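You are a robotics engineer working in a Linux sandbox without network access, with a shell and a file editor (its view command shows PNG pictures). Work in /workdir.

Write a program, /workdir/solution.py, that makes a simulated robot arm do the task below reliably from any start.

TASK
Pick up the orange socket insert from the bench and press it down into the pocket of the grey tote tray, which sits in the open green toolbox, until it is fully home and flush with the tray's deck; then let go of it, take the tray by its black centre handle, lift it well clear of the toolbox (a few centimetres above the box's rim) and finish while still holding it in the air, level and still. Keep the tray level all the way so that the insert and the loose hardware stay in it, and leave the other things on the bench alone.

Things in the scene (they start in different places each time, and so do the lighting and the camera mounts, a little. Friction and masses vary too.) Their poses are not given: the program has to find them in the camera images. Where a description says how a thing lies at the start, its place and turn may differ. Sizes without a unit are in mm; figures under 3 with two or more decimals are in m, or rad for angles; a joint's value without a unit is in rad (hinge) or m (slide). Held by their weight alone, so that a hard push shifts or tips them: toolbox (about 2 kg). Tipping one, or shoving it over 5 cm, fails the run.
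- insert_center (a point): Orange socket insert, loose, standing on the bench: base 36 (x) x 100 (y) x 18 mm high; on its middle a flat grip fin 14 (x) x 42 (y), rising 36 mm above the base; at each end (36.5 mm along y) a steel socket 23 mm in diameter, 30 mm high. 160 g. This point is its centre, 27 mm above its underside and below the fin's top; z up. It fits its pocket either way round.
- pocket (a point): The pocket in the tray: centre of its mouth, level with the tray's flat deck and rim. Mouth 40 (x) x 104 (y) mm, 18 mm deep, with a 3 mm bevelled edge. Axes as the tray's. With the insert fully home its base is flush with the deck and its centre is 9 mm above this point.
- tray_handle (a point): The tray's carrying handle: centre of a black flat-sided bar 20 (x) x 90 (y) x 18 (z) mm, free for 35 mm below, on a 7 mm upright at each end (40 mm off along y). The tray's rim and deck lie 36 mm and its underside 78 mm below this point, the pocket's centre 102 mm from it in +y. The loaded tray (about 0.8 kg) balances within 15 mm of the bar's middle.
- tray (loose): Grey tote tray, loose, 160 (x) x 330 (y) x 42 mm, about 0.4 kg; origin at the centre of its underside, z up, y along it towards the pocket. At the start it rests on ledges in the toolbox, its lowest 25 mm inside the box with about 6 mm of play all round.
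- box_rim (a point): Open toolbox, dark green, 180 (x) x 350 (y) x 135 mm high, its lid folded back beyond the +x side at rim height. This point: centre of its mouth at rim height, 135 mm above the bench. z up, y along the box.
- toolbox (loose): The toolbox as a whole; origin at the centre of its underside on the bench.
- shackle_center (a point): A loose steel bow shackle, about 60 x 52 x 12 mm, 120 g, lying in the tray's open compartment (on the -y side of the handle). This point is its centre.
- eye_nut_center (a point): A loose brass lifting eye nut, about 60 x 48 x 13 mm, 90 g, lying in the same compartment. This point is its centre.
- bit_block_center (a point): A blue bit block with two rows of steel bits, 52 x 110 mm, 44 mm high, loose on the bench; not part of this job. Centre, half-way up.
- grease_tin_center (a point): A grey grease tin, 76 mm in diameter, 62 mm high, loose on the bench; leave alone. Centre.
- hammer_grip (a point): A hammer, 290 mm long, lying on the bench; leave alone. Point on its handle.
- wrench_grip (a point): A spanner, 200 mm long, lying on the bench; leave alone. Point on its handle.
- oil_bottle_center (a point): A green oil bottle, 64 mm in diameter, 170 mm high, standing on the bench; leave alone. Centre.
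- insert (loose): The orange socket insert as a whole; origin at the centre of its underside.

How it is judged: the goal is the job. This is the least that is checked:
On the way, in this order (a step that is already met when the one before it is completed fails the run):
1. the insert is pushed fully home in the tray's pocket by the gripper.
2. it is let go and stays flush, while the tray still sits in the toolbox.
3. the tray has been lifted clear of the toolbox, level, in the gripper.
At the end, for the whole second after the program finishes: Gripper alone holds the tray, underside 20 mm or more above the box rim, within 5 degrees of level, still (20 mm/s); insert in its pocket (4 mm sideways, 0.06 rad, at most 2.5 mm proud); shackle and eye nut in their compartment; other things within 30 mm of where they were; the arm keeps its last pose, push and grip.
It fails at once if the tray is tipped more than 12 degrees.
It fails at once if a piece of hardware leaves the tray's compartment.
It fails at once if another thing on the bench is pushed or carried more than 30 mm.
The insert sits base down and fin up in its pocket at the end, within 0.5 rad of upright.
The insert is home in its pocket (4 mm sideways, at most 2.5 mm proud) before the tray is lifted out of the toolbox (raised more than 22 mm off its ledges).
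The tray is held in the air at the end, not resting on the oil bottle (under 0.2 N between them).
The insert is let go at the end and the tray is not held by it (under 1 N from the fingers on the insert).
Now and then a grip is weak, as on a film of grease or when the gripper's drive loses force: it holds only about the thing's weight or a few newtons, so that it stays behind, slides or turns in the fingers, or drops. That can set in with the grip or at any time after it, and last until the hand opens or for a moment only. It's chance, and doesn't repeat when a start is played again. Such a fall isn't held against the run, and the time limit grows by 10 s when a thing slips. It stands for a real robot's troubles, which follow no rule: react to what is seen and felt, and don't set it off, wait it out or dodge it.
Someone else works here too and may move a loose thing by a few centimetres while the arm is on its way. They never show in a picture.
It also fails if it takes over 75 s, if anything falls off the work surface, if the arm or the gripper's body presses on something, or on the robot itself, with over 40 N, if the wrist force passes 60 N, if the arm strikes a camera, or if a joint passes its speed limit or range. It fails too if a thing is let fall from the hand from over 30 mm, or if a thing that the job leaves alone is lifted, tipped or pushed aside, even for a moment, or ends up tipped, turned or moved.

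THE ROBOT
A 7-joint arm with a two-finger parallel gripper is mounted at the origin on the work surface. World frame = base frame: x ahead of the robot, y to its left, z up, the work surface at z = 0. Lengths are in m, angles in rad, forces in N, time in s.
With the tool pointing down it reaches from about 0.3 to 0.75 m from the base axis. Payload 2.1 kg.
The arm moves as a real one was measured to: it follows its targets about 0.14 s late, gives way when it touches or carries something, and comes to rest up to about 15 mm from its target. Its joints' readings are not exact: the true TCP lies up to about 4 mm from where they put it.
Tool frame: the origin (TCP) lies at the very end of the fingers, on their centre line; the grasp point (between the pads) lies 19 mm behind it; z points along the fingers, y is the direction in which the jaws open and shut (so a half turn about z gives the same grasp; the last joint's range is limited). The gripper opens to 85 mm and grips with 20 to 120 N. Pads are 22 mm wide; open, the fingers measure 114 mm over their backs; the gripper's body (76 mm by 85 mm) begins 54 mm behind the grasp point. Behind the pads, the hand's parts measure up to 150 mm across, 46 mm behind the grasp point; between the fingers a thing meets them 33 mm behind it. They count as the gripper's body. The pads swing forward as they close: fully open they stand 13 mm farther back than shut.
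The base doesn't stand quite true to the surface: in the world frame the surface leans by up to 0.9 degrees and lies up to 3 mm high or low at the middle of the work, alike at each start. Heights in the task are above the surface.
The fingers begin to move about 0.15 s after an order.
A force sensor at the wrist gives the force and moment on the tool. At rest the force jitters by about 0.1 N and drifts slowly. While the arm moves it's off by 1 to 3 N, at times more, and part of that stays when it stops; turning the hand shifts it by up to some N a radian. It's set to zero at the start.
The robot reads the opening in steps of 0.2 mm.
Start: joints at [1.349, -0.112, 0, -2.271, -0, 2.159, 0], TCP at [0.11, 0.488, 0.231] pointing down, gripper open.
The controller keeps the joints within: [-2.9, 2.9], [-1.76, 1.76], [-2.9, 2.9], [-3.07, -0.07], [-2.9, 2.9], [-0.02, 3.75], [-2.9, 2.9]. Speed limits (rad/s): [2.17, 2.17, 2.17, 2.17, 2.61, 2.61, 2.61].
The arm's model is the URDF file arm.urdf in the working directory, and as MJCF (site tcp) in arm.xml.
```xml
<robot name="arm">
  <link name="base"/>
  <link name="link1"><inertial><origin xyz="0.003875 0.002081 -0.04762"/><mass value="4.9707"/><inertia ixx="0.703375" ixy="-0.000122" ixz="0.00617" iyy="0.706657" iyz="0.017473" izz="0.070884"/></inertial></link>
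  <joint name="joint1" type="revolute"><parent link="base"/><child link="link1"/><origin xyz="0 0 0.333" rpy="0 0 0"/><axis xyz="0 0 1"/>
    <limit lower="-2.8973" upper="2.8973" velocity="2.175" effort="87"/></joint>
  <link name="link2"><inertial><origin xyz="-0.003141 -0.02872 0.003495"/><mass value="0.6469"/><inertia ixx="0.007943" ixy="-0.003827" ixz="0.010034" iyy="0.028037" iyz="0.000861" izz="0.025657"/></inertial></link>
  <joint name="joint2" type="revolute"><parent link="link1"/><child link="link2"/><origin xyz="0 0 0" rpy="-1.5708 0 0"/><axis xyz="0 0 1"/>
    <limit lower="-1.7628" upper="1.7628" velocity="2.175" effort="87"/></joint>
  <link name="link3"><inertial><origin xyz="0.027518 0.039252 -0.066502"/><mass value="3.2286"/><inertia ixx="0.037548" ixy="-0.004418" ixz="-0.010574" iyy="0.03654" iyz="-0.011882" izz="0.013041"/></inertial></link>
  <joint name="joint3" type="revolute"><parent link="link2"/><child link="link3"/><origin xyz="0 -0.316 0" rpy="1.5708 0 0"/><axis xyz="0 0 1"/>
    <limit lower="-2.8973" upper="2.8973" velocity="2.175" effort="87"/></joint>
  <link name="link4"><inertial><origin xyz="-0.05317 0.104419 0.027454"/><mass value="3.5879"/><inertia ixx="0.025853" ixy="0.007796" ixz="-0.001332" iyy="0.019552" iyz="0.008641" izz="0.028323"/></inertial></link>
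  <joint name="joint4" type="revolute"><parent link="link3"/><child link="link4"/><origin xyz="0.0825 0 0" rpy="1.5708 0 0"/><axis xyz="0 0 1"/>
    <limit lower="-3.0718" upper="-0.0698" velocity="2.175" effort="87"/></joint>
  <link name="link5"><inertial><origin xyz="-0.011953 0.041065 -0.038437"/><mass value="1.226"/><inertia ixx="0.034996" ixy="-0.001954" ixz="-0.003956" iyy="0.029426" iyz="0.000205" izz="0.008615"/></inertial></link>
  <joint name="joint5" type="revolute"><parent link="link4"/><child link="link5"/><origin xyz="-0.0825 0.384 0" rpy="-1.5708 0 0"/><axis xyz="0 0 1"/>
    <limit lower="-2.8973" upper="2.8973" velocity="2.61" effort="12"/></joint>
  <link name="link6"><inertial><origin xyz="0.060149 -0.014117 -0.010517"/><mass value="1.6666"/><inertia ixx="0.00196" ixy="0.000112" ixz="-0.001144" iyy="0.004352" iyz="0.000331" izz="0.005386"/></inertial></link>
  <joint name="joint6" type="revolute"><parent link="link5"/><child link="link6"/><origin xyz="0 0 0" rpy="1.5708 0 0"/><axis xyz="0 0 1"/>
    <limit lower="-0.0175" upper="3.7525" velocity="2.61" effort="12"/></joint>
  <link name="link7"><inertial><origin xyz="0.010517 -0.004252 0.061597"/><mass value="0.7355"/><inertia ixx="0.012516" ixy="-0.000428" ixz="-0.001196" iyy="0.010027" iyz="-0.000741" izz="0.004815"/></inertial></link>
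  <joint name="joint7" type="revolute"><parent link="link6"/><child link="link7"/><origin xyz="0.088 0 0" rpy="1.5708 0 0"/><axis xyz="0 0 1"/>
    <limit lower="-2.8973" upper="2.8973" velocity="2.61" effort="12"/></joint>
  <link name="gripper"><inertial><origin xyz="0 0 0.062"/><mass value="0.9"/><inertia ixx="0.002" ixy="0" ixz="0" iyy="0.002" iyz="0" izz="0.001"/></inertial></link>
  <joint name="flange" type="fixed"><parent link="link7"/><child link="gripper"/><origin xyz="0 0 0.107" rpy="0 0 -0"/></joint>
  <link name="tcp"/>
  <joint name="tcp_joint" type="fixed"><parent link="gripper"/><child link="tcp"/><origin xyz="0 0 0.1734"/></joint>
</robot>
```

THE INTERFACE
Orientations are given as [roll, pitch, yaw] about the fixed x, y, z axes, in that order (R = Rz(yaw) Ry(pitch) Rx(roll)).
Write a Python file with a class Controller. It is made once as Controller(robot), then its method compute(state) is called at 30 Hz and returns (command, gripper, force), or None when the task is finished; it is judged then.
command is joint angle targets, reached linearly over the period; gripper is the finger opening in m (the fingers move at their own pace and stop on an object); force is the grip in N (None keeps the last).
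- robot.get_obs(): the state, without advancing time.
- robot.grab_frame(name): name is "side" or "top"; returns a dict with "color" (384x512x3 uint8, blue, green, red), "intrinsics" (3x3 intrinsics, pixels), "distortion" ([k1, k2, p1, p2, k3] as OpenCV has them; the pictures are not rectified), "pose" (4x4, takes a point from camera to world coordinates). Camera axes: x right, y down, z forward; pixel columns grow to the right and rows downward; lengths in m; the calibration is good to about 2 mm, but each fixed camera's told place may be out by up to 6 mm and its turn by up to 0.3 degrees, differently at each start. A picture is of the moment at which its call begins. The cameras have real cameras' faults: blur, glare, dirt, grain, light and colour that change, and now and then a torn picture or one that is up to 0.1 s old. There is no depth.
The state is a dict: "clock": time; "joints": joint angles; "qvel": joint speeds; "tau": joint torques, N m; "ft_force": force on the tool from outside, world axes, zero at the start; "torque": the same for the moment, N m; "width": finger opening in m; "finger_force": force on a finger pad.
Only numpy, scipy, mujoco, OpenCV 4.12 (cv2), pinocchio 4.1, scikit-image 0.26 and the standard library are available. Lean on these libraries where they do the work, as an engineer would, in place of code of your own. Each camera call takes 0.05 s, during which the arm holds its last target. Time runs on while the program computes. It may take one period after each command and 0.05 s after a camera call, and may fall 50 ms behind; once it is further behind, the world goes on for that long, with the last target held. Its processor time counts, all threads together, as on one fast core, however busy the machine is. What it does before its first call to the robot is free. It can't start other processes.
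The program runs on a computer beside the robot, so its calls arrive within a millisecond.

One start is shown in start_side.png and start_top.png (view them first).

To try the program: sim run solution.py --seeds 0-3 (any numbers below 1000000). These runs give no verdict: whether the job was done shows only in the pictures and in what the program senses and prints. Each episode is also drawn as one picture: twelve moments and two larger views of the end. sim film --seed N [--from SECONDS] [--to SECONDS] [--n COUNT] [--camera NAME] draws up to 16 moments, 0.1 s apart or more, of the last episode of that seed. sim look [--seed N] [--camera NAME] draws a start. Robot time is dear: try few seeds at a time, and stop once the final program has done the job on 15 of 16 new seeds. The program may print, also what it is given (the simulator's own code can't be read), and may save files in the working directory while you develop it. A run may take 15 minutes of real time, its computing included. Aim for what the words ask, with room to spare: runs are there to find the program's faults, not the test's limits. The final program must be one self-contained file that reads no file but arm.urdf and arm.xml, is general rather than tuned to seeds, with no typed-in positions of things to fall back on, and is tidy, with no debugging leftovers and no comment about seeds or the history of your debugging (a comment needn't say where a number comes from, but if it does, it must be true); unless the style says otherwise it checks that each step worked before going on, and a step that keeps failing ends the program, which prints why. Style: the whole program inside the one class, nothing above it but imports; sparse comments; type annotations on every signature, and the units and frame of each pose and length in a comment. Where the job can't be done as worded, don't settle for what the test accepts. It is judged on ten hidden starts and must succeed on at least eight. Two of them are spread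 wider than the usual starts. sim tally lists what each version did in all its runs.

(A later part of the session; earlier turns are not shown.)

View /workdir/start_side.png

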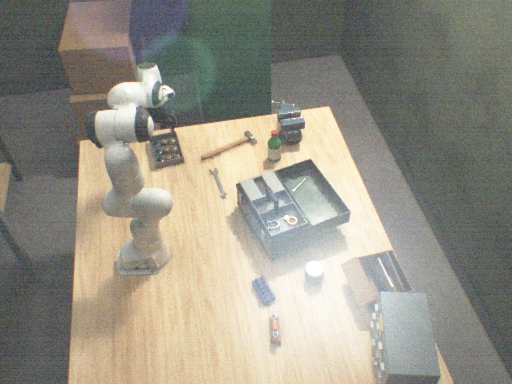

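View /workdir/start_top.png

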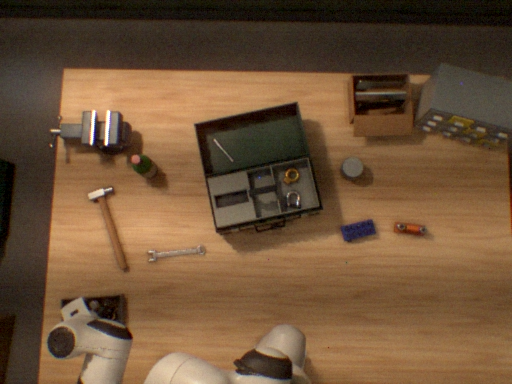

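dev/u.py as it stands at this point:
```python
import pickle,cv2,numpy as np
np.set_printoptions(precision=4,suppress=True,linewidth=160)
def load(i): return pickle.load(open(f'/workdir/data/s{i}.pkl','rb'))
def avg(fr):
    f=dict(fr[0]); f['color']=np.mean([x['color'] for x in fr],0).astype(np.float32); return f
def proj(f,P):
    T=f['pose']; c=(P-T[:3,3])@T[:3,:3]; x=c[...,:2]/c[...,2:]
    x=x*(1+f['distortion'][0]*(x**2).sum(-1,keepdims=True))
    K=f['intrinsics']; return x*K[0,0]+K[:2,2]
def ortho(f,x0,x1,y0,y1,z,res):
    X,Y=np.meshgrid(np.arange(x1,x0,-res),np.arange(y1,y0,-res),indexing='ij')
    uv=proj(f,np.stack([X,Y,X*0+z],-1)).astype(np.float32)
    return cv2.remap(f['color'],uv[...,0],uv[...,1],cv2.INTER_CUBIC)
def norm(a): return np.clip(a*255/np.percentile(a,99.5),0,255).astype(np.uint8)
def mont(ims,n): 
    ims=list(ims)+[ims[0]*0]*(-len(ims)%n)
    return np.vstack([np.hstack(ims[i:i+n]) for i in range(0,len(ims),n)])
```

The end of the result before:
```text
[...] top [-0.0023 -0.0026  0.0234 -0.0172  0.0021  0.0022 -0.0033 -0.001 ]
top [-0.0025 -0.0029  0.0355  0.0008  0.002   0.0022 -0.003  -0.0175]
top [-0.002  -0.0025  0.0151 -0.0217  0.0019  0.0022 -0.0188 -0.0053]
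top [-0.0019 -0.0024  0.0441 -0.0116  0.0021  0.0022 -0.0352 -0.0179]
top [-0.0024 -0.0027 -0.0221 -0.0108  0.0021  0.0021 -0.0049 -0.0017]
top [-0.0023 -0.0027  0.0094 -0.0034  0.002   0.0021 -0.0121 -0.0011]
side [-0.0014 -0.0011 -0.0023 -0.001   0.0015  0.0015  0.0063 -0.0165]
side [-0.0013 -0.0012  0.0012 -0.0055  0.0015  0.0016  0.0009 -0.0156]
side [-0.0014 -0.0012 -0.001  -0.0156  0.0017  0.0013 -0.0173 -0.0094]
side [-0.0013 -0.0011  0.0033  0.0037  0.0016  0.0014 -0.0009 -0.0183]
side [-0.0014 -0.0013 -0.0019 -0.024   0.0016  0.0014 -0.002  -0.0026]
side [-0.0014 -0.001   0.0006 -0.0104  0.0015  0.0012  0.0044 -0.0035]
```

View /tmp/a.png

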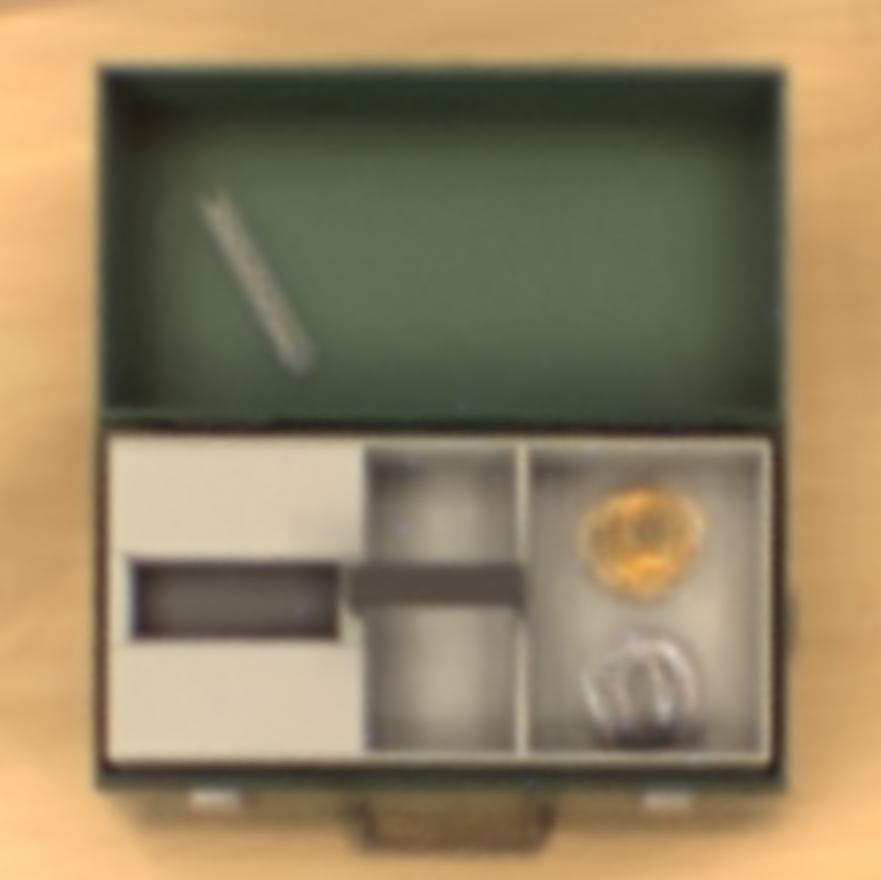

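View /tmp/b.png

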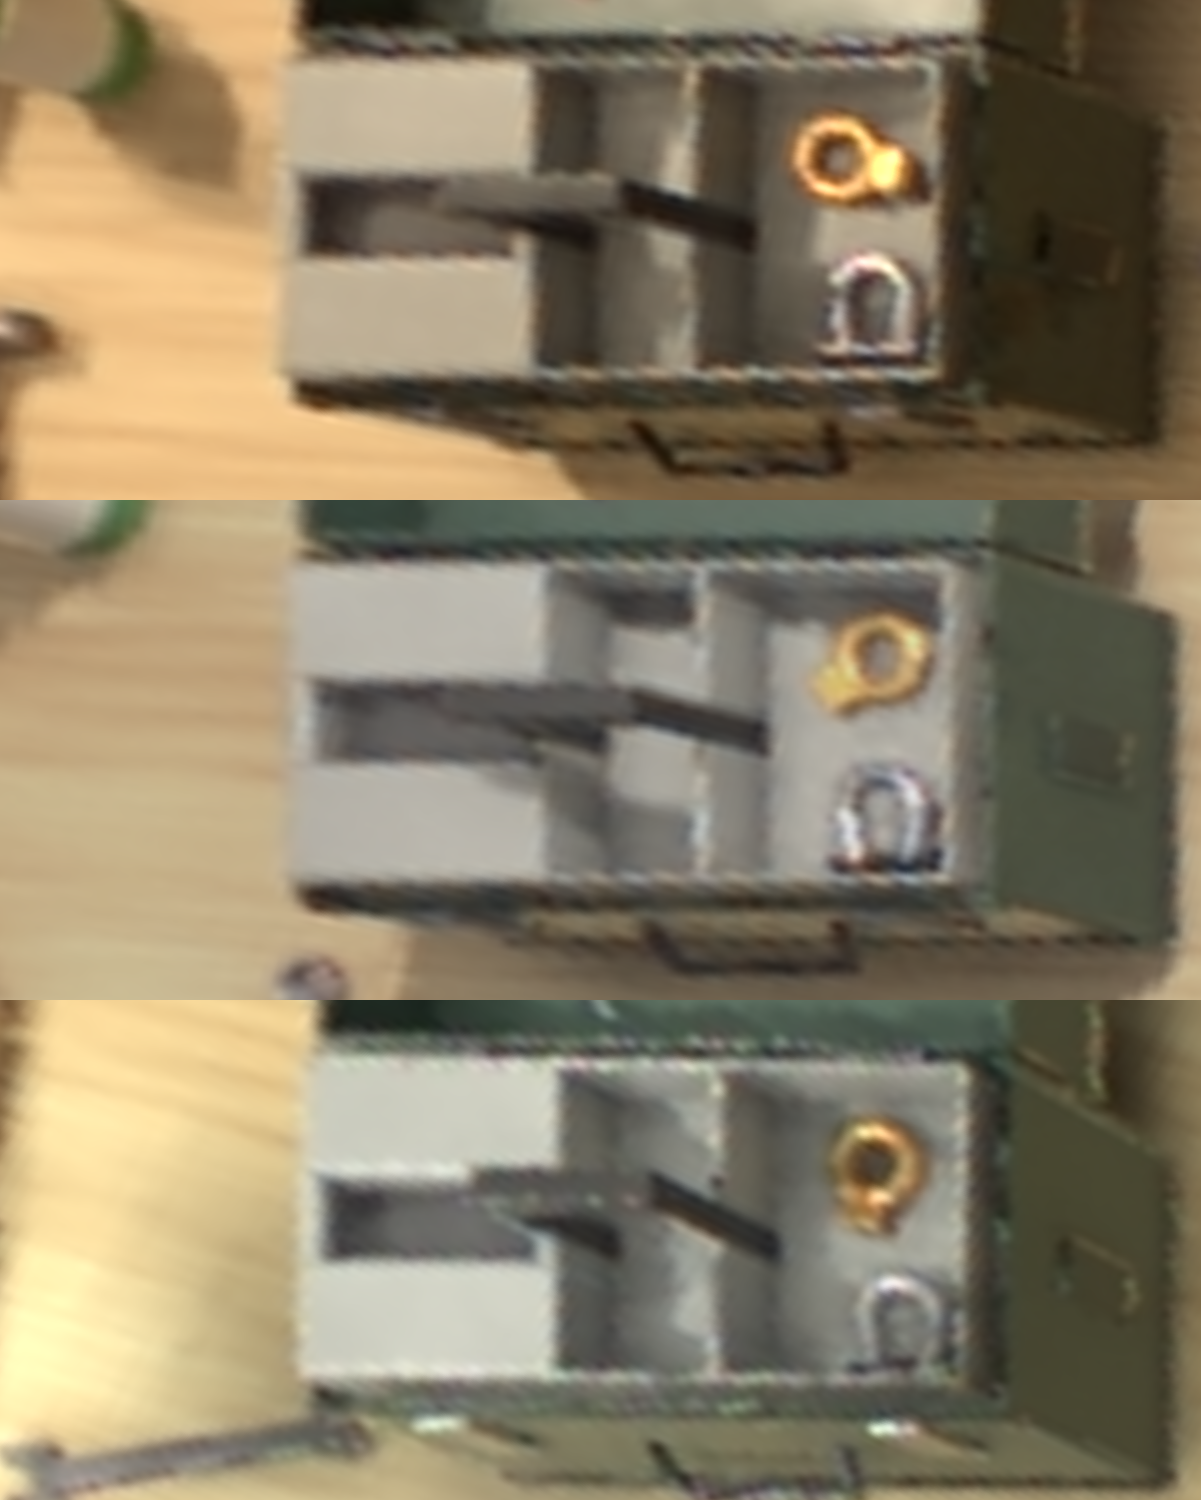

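```bash
cd /workdir/dev; cat > vis.py <<'E'
import cv2
import numpy as np


class Vision:
    TRAY_Z = 0.110

    @staticmethod
    def _turn(yaw: float) -> np.ndarray:
        c, s = np.cos(yaw), np.sin(yaw)
        return np.array([[c, -s, 0.0], [s, c, 0.0], [0.0, 0.0, 1.0]])

    def _place(self, pose: np.ndarray, points: np.ndarray) -> np.ndarray:
        return pose[:3] + np.asarray(points) @ self._turn(pose[3]).T

    @staticmethod
    def _project(view: dict, points: np.ndarray) -> np.ndarray:
        local = (points - view["pose"][:3, 3]) @ view["pose"][:3, :3]
        x, y = local[..., 0] / local[..., 2], local[..., 1] / local[..., 2]
        k1, k2, p1, p2, k3 = view["distortion"]
        r2 = x * x + y * y
        gain = 1 + r2 * (k1 + r2 * (k2 + r2 * k3))
        u = x * gain + 2 * p1 * x * y + p2 * (r2 + 2 * x * x)
        v = y * gain + 2 * p2 * x * y + p1 * (r2 + 2 * y * y)
        return np.stack([u, v], -1) @ view["intrinsics"][:2, :2].T + view["intrinsics"][:2, 2]

    def _merge(self, name, frames):
        stack = np.array([f["color"] for f in frames], np.float32)
        image = (stack.sum(0) - stack.max(0) - stack.min(0)) / (len(frames) - 2)
        if name not in self.fringes:
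            detail = cv2.split(image - cv2.GaussianBlur(image, (0, 0), 2))
            self.fringes[name] = {c: cv2.findTransformECC(detail[1], detail[c], np.eye(2, 3, dtype=np.float32), cv2.MOTION_AFFINE, (3, 8, 1e-4), None, 1)[1] for c in (0, 2)}
        for c, warp in self.fringes[name].items():
            image[..., c] = cv2.warpAffine(image[..., c], warp, image.shape[1::-1], flags=cv2.INTER_CUBIC | cv2.WARP_INVERSE_MAP, borderMode=cv2.BORDER_REPLICATE)
        return {**frames[0], "color": image.clip(0, 255)}

    @staticmethod
    def _prism(layer, name, outline, low, high, top_layer=None):
        n = len(outline)
        lower, upper = (np.c_[outline, np.full(n, z)] / 1000 for z in (low, high))
        faces = [(layer if top_layer is None else top_layer, name + " top", upper, upper.mean(0))]
        for i in range(n if high > low else 0):
            j = (i + 1) % n
            faces.append((layer, f"{name} {4 * i // n}", np.array([lower[i], lower[j], upper[j], upper[i]]), upper.mean(0)))
        return faces

    def _block(self, layer, name, x, y, z, top_layer=None):
        return self._prism(layer, name, np.array([(x[0], y[0]), (x[1], y[0]), (x[1], y[1]), (x[0], y[1])]), *z, top_layer)

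    def _tray_model(self):
        b = self._block
        faces = b(0, "lid", (90, 270), (-175, 175), (-15, 25)) + b(1, "box", (-90, 90), (-175, 175), (-110, 25))
        faces += b(2, "floor", (-80, 80), (-165, -40), (3, 3)) + b(2, "well", (-80, 80), (-40, 38), (3, 3))
        faces += b(3, "tray", (-80, 80), (38, 165), (3, 42), 6) + b(3, "tray", (-80, 80), (-41.5, -38.5), (3, 42), 6)
        for x in ((-80, -77), (77, 80)):
            faces += b(2.5, "wall", x, (-165, 38), (3, 3), 2.5) + b(3, "tray", x, (-165, 38), (25 if 0 else 3, 42), 6)
        faces += b(4, "tray", (-80, 80), (-165, -162), (3, 42), 6)
        for x, y in (((-90, -80), (-175, 175)), ((80, 90), (-175, 175)), ((-90, 90), (-175, -165)), ((-90, 90), (165, 175))):
            faces += b(5, "box", x, y, (25, 25))
        faces += b(7, "pocket", (-20, 20), (50, 154), (42, 42))
        faces += b(9, "handle", (-8, 8), (36.5, 43.5), (42, 69)) + b(9, "handle", (-8, 8), (-43.5, -36.5), (42, 69))
        return faces + b(10, "handle", (-10, 10), (-45, 45), (69, 87))

    def _insert_model(self):
        faces = self._block(8, "base", (-18, 18), (-50, 50), (0, 18)) + self._block(9, "fin", (-7, 7), (-21, 21), (18, 54))
        angle = np.arange(12) * np.pi / 6
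        circle = np.c_[np.cos(angle), np.sin(angle)]
        for y in (-36.5, 36.5):
            faces += self._prism(9, "socket", 11.5 * circle + (0, y), 18, self.SH)
            faces += self._prism(9, "bore", 7 * circle + (0, y), self.SH, self.SH)
        return faces
    SH = 48

    def _fit(self, view, model, pose, outline, backdrop=(), margin=3, free=(0, 1, 3), hide=None, dbg=None):
        fine, eye = 4, view["pose"][:3, 3]
        pose = np.array(pose, float)
        hull = cv2.convexHull(self._project(view, self._place(pose, outline)).astype(np.float32))[:, 0]
        size = np.array(view["color"].shape[1::-1])
        lo = np.clip(hull.min(0) - margin - 6, 0, size).astype(int)
        hi = np.clip(hull.max(0) + margin + 7, 0, size).astype(int)
        w, h = hi - lo
        seen = view["color"][lo[1]:hi[1], lo[0]:hi[0]]
        drawn = []
        for faces, at, moves in ((model, pose, True), *((f, p, False) for f, p in backdrop)):
            local_eye = (eye - at[:3]) @ self._turn(at[3])
            for layer, name, corners, anchor in faces:
                if np.cross(corners[1] - corners[0], corners[2] - corners[1]) @ (local_eye - corners[0]) > 0:
                    drawn.append((layer, -round(np.hypot(*(local_eye - anchor)[:2]), 6), len(drawn), name, corners if moves else self._place(at, corners), moves))
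        drawn.sort()
        names = ["bench"] + sorted({d[3] for d in drawn})
        labels = [names.index(d[3]) for d in drawn]
        points = np.vstack([d[4] for d in drawn])
        moving = np.concatenate([[d[5]] * len(d[4]) for d in drawn])[:, None]
        splits = np.cumsum([len(d[4]) for d in drawn])[:-1]
        cell = (np.arange(h * fine)[:, None] // fine * w + np.arange(w * fine) // fine) * len(names)

        def sharpen(image):
            return (image - 0.9 * cv2.GaussianBlur(image, (0, 0), 3)).reshape(w * h, -1)

        def polygons(at):
            pixels = self._project(view, np.where(moving, self._place(at, points), points))
            return np.split(np.round(((pixels - lo + 0.5) * fine - 0.5) * 16).astype(np.int32), splits)

        def paint(at):
            canvas = np.zeros((h * fine, w * fine), np.uint8)
            for polygon, label in zip(polygons(at), labels):
                cv2.fillConvexPoly(canvas, polygon, label, cv2.LINE_8, 4)
            cover = np.bincount((cell + canvas).ravel(), minlength=w * h * len(names)).astype(np.float32).reshape(h, w, -1) / fine ** 2
            return cover

        def render(cover):
            return sharpen(cv2.GaussianBlur(cover, (0, 0), self.BL))

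        target = sharpen(seen)
        steps = np.eye(4)[list(free)] * [0.001, 0.001, 0.001, 0.001 / np.linalg.norm(outline[:, :2], axis=1).max()]
        weight, white = np.ones(w * h), np.eye(3)
        for it in range(14):
            mask = np.zeros((h, w), np.uint8)
            hull = cv2.convexHull(np.round(self._project(view, self._place(pose, outline)) - lo).astype(np.int32))
            cv2.fillConvexPoly(mask, hull, 1)
            cv2.polylines(mask, [hull], True, 1, 2 * margin + 1 if margin else 1)
            use = mask.ravel() > 0
            cover = paint(pose)
            basis = render(cover)
            a = basis[use] * weight[use, None]
            colours = np.linalg.solve(a.T @ basis[use] + 1e-2 * np.eye(len(names)), a.T @ target[use] + 1e-2 * seen.mean((0, 1))).astype(np.float32)
            error = target - basis @ colours
            spread = (error[use] * weight[use, None]).T @ error[use] / weight[use].sum()
            white = np.linalg.cholesky(np.linalg.inv(spread + (self.RG * np.trace(spread) + 0.1) * np.eye(3)))
            weight = 1 / (1 + ((error @ white) ** 2).sum(1) / 6)
            root = np.sqrt(weight[use, None])
            jac = np.array([(render((paint(pose + s) - paint(pose - s)) @ colours / 2)[use] @ white * root).ravel() for s in steps]).T
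            move = np.linalg.lstsq(jac, (error[use] @ white * root).ravel(), rcond=None)[0]
            pose += np.clip(1.5 * move, -3, 3) @ steps
            if np.abs(move).max() < 0.07:
                break
        total = ((target[use] - target[use].mean(0)) @ white) ** 2
        quality = 1 - ((error[use] @ white) ** 2).sum() / total.sum()
        if dbg is not None:
            dbg.append((seen, cv2.GaussianBlur(cover @ colours, (0, 0), self.BL) * mask[..., None], it))
        return pose, quality
    BL = 0.7; RG = 0.01

    def _match(self, view, feature, template, height, cell, yaws, centre=(0.45, 0.0), half=(0.45, 0.8)):
        xs, ys = (c + np.arange(-r, r, cell) for c, r in zip(centre, half))
        x, y = np.meshgrid(xs, ys, indexing="ij")
        uv = self._project(view, np.stack([x, y, np.full_like(x, height)], -1)).astype(np.float32)
        plan = cv2.remap(feature, uv, None, cv2.INTER_LINEAR, borderMode=cv2.BORDER_REPLICATE)
        best, mid = (-np.inf, None), (len(template) - 1) // 2
        for yaw in yaws:
            turned = cv2.warpAffine(template, cv2.getRotationMatrix2D((mid, mid), np.degrees(yaw), 1), template.shape)
            _, score, _, (j, i) = cv2.minMaxLoc(cv2.matchTemplate(plan, turned, cv2.TM_CCORR))
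            if score > best[0]:
                best = (score, np.array([xs[i + mid], ys[j + mid], 0.0, yaw]))
        return best

    def _spot_insert(self, view, z=0.0, **kw):
        blue, green, red = cv2.split(view["color"] + 8)
        redness = np.log(red / green)
        usual = cv2.medianBlur(np.clip(redness * 128 + 64, 0, 255).astype(np.uint8), 51) / np.float32(128) - 0.5
        x, y = np.abs(np.mgrid[-72:73:4, -72:73:4])
        body = (x <= 18) & (y <= 50)
        ring = (x <= 34) & (y <= 64) & ~((x <= 22) & (y <= 54))
        body = body & (np.hypot(x, y - 36.5) > 9)
        template = (body / body.sum() - ring / ring.sum()).astype(np.float32)
        score, pose = self._match(view, np.clip(redness - usual, 0, 0.4), template, z + 0.025, 0.004, np.arange(-np.pi / 2, np.pi / 2, 0.13), **kw)
        return score, pose + (0, 0, z, 0)

    def _spot_tray(self, view, cell=0.006, yaws=np.arange(-np.pi, np.pi, 0.09), **kw):
        blue, green, red = cv2.split(view["color"] + 8)
        x, y = np.mgrid[-34:35, -34:35] * 6
        x = np.abs(x)
        deck = (x < 78) & (y > 40) & (y < 163) & ~((x < 22) & (y < 156))
        pocket = (x < 19) & (y > 50) & (y < 154)
        gap = (x < 92) & (np.abs(y) < 177) & ~((x < 82) & (np.abs(y) < 167))
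        template = (deck / deck.sum() - 0.5 * pocket / pocket.sum() - 0.5 * gap / gap.sum()).astype(np.float32)
        score, pose = self._match(view, np.log(blue), template, self.TRAY_Z + 0.042, cell, yaws, half=(0.55, 0.8))
        return score, pose + (0, 0, self.TRAY_Z, 0)
E
cat > t2.py <<'E'
from u import *
from vis import Vision
import time,itertools
cv2.setNumThreads(1)
V=Vision(); TM,IM=V._tray_model(),V._insert_model()
TO=np.array(list(itertools.product((-.08,.08),(-.165,.165),(.042,)))); IO=np.array(list(itertools.product((-.018,.018),(-.05,.05),(0,.048))))
dbg=[];dbt=[]
for i in range(16):
    d=load(i);V.fringes={};t0=time.time()
    top=V._merge('top',d['top'][:5]);side=V._merge('side',d['side'][:5]);t1=time.time()
    st,pt=V._spot_tray(top);si,pi=V._spot_insert(top);t2=time.time()
    a,qa=V._fit(top,TM,pt,TO,margin=1,dbg=dbt);b,qb=V._fit(side,TM,a,TO,margin=1,dbg=dbt);t3=time.time()
    c,qc=V._fit(top,IM,pi,IO,dbg=dbg);e,qe=V._fit(side,IM,c+b-a,IO,dbg=dbg);t4=time.time()
    print(i,f'{st:.2f} {si:.2f}',a[[0,1,3]],c[[0,1,3]],'dT',((b-a)*1000)[[0,1,3]].round(1),'dI',((e-c)*1000)[[0,1,3]].round(1),np.round([qa,qb,qc,qe],2),[x[2] for x in dbt[-2:]+dbg[-2:]],np.diff([t0,t1,t2,t3,t4]).round(2))
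def tile(x,s):
    g=255/np.percentile(x[0],99)
    return np.hstack([cv2.resize((y*g).clip(0,255).astype(np.uint8),s,interpolation=cv2.INTER_NEAREST) for y in x[:2]])
cv2.imwrite('/tmp/a.png',mont([tile(x,(220,200)) for x in dbg],4))
cv2.imwrite('/tmp/b.png',mont([tile(x,(400,330)) for x in dbt[:8]],2))
E
OMP_NUM_THREADS=1 python t2.py
```

View /tmp/a.png

View /tmp/b.png

```text
0 0.71 0.28 [ 0.5826  0.18   -0.2522] [ 0.6121 -0.299  -0.1849] dT [-9.3  2.5  8.3] dI [-9.1 -2.4  8.1] [0.41 0.48 0.78 0.78] [4, 7, 12, 5] [0.25 0.06 0.08 0.04]
1 0.81 0.26 [0.4764 0.0639 0.2667] [ 0.4876 -0.3253 -0.1039] dT [  4.6 -16.4  -4.1] dI [  3.9 -18.7  -5.9] [0.57 0.47 0.85 0.85] [2, 10, 8, 3] [0.25 0.06 0.09 0.03]
2 1.02 0.27 [ 0.5823  0.1391 -0.2749] [ 0.452  -0.3938 -0.0242] dT [-0.1  9.6  0.5] dI [  1.5   5.9 -24.6] [0.41 0.43 0.81 0.81] [13, 5, 11, 4] [0.24 0.06 0.17 0.04]
3 0.92 0.28 [0.5664 0.0202 0.0439] [ 0.5659 -0.2511 -0.4475] dT [ 1.6 -4.7 -5.2] dI [ 1.6 -4.8 10.7] [0.48 0.39 0.81 0.79] [4, 5, 6, 2] [0.25 0.06 0.07 0.02]
4 0.97 0.30 [ 0.5367  0.074  -0.2645] [ 0.4739 -0.3574 -0.1248] dT [-2.1  4.   7.3] dI [ 1.2  0.6 14.6] [0.36 0.44 0.8  0.76] [5, 4, 7, 5] [0.23 0.06 0.08 0.03]
5 0.65 0.28 [ 0.5187  0.2061 -0.2986] [ 0.5733 -0.1326 -0.4328] dT [-0.3  8.5  6.6] dI [ 3.2  4.7 29. ] [0.39 0.44 0.77 0.65] [5, 5, 6, 13] [0.26 0.05 0.08 0.04]
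6 1.00 0.20 [ 0.6053  0.1565 -0.0743] [ 0.4868 -0.2904 -0.3193] dT [ 8.7  6.7 -8.1] dI [ 7.7  5.9 -3.1] [0.52 0.59 0.77 0.73] [6, 8, 3, 3] [0.27 0.06 0.09 0.02]
7 0.99 0.25 [ 0.5905  0.0416 -0.1607] [ 0.4947 -0.3274  0.5297] dT [-5.3  5.7  1.7] dI [ -6.    4.6 -10.5] [0.36 0.5  0.77 0.7 ] [3, 7, 7, 13] [0.29 0.06 0.07 0.04]
8 0.91 0.24 [ 0.641   0.0207 -0.0387] [ 0.5019 -0.3806  0.1176] dT [ -3.9 -11.3  -1.7] dI [-2.8 -9.4  0.1] [0.4  0.47 0.75 0.77] [6, 6, 8, 7] [0.26 0.06 0.09 0.03]
9 0.71 0.26 [0.6424 0.1669 0.0549] [ 0.5798 -0.4224 -0.0107] dT [-17.1   9.4   3.8] dI [-13.4   2.3   2. ] [0.43 0.46 0.76 0.84] [4, 13, 13, 6] [0.27 0.06 0.1  0.04]
10 0.85 0.28 [ 0.6526  0.0898 -0.2136] [ 0.6274 -0.3343  0.1346] dT [-2.3 15.1  7.4] dI [-0.8  7.8  4.6] [0.43 0.53 0.78 0.8 ] [5, 7, 12, 4] [0.26 0.06 0.08 0.04]
11 0.46 0.18 [ 0.5957  0.1259 -0.2878] [ 0.415  -0.2945  0.0984] dT [7.5 7.2 3.3] dI [7.6 4.8 6.4] [0.41 0.44 0.68 0.73] [4, 6, 10, 3] [0.29 0.06 0.07 0.03]
12 0.96 0.27 [ 0.4685  0.2628 -0.2007] [ 0.4494 -0.141  -0.2431] dT [-2.2 -0.6 -3.8] dI [-10.5  -0.3   7.1] [0.38 0.13 0.81 0.83] [4, 8, 4, 8] [0.25 0.06 0.08 0.03]
13 0.65 0.22 [ 0.5123  0.1626 -0.1497] [ 0.5507 -0.2373  0.0634] dT [-1.6 -1.2 -6.8] dI [-14.9  -1.7   1.7] [0.34 0.11 0.75 0.74] [3, 11, 6, 13] [0.24 0.06 0.08 0.04]
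14 0.82 0.27 [0.4883 0.0502 0.0768] [ 0.4221 -0.3677 -0.4377] dT [ -1.1 -11.3  -5.5] dI [ -1.  -10.  -18.2] [0.32 0.39 0.82 0.77] [3, 9, 8, 6] [0.26 0.06 0.08 0.03]
15 0.84 0.25 [0.5049 0.1351 0.1039] [ 0.3688 -0.2756 -0.5954] dT [-2.3 -5.5 -2.9] dI [ -2.3  -3.9 -23.7] [0.33 0.34 0.81 0.81] [3, 7, 4, 5] [0.23 0.06 0.07 0.02]
```

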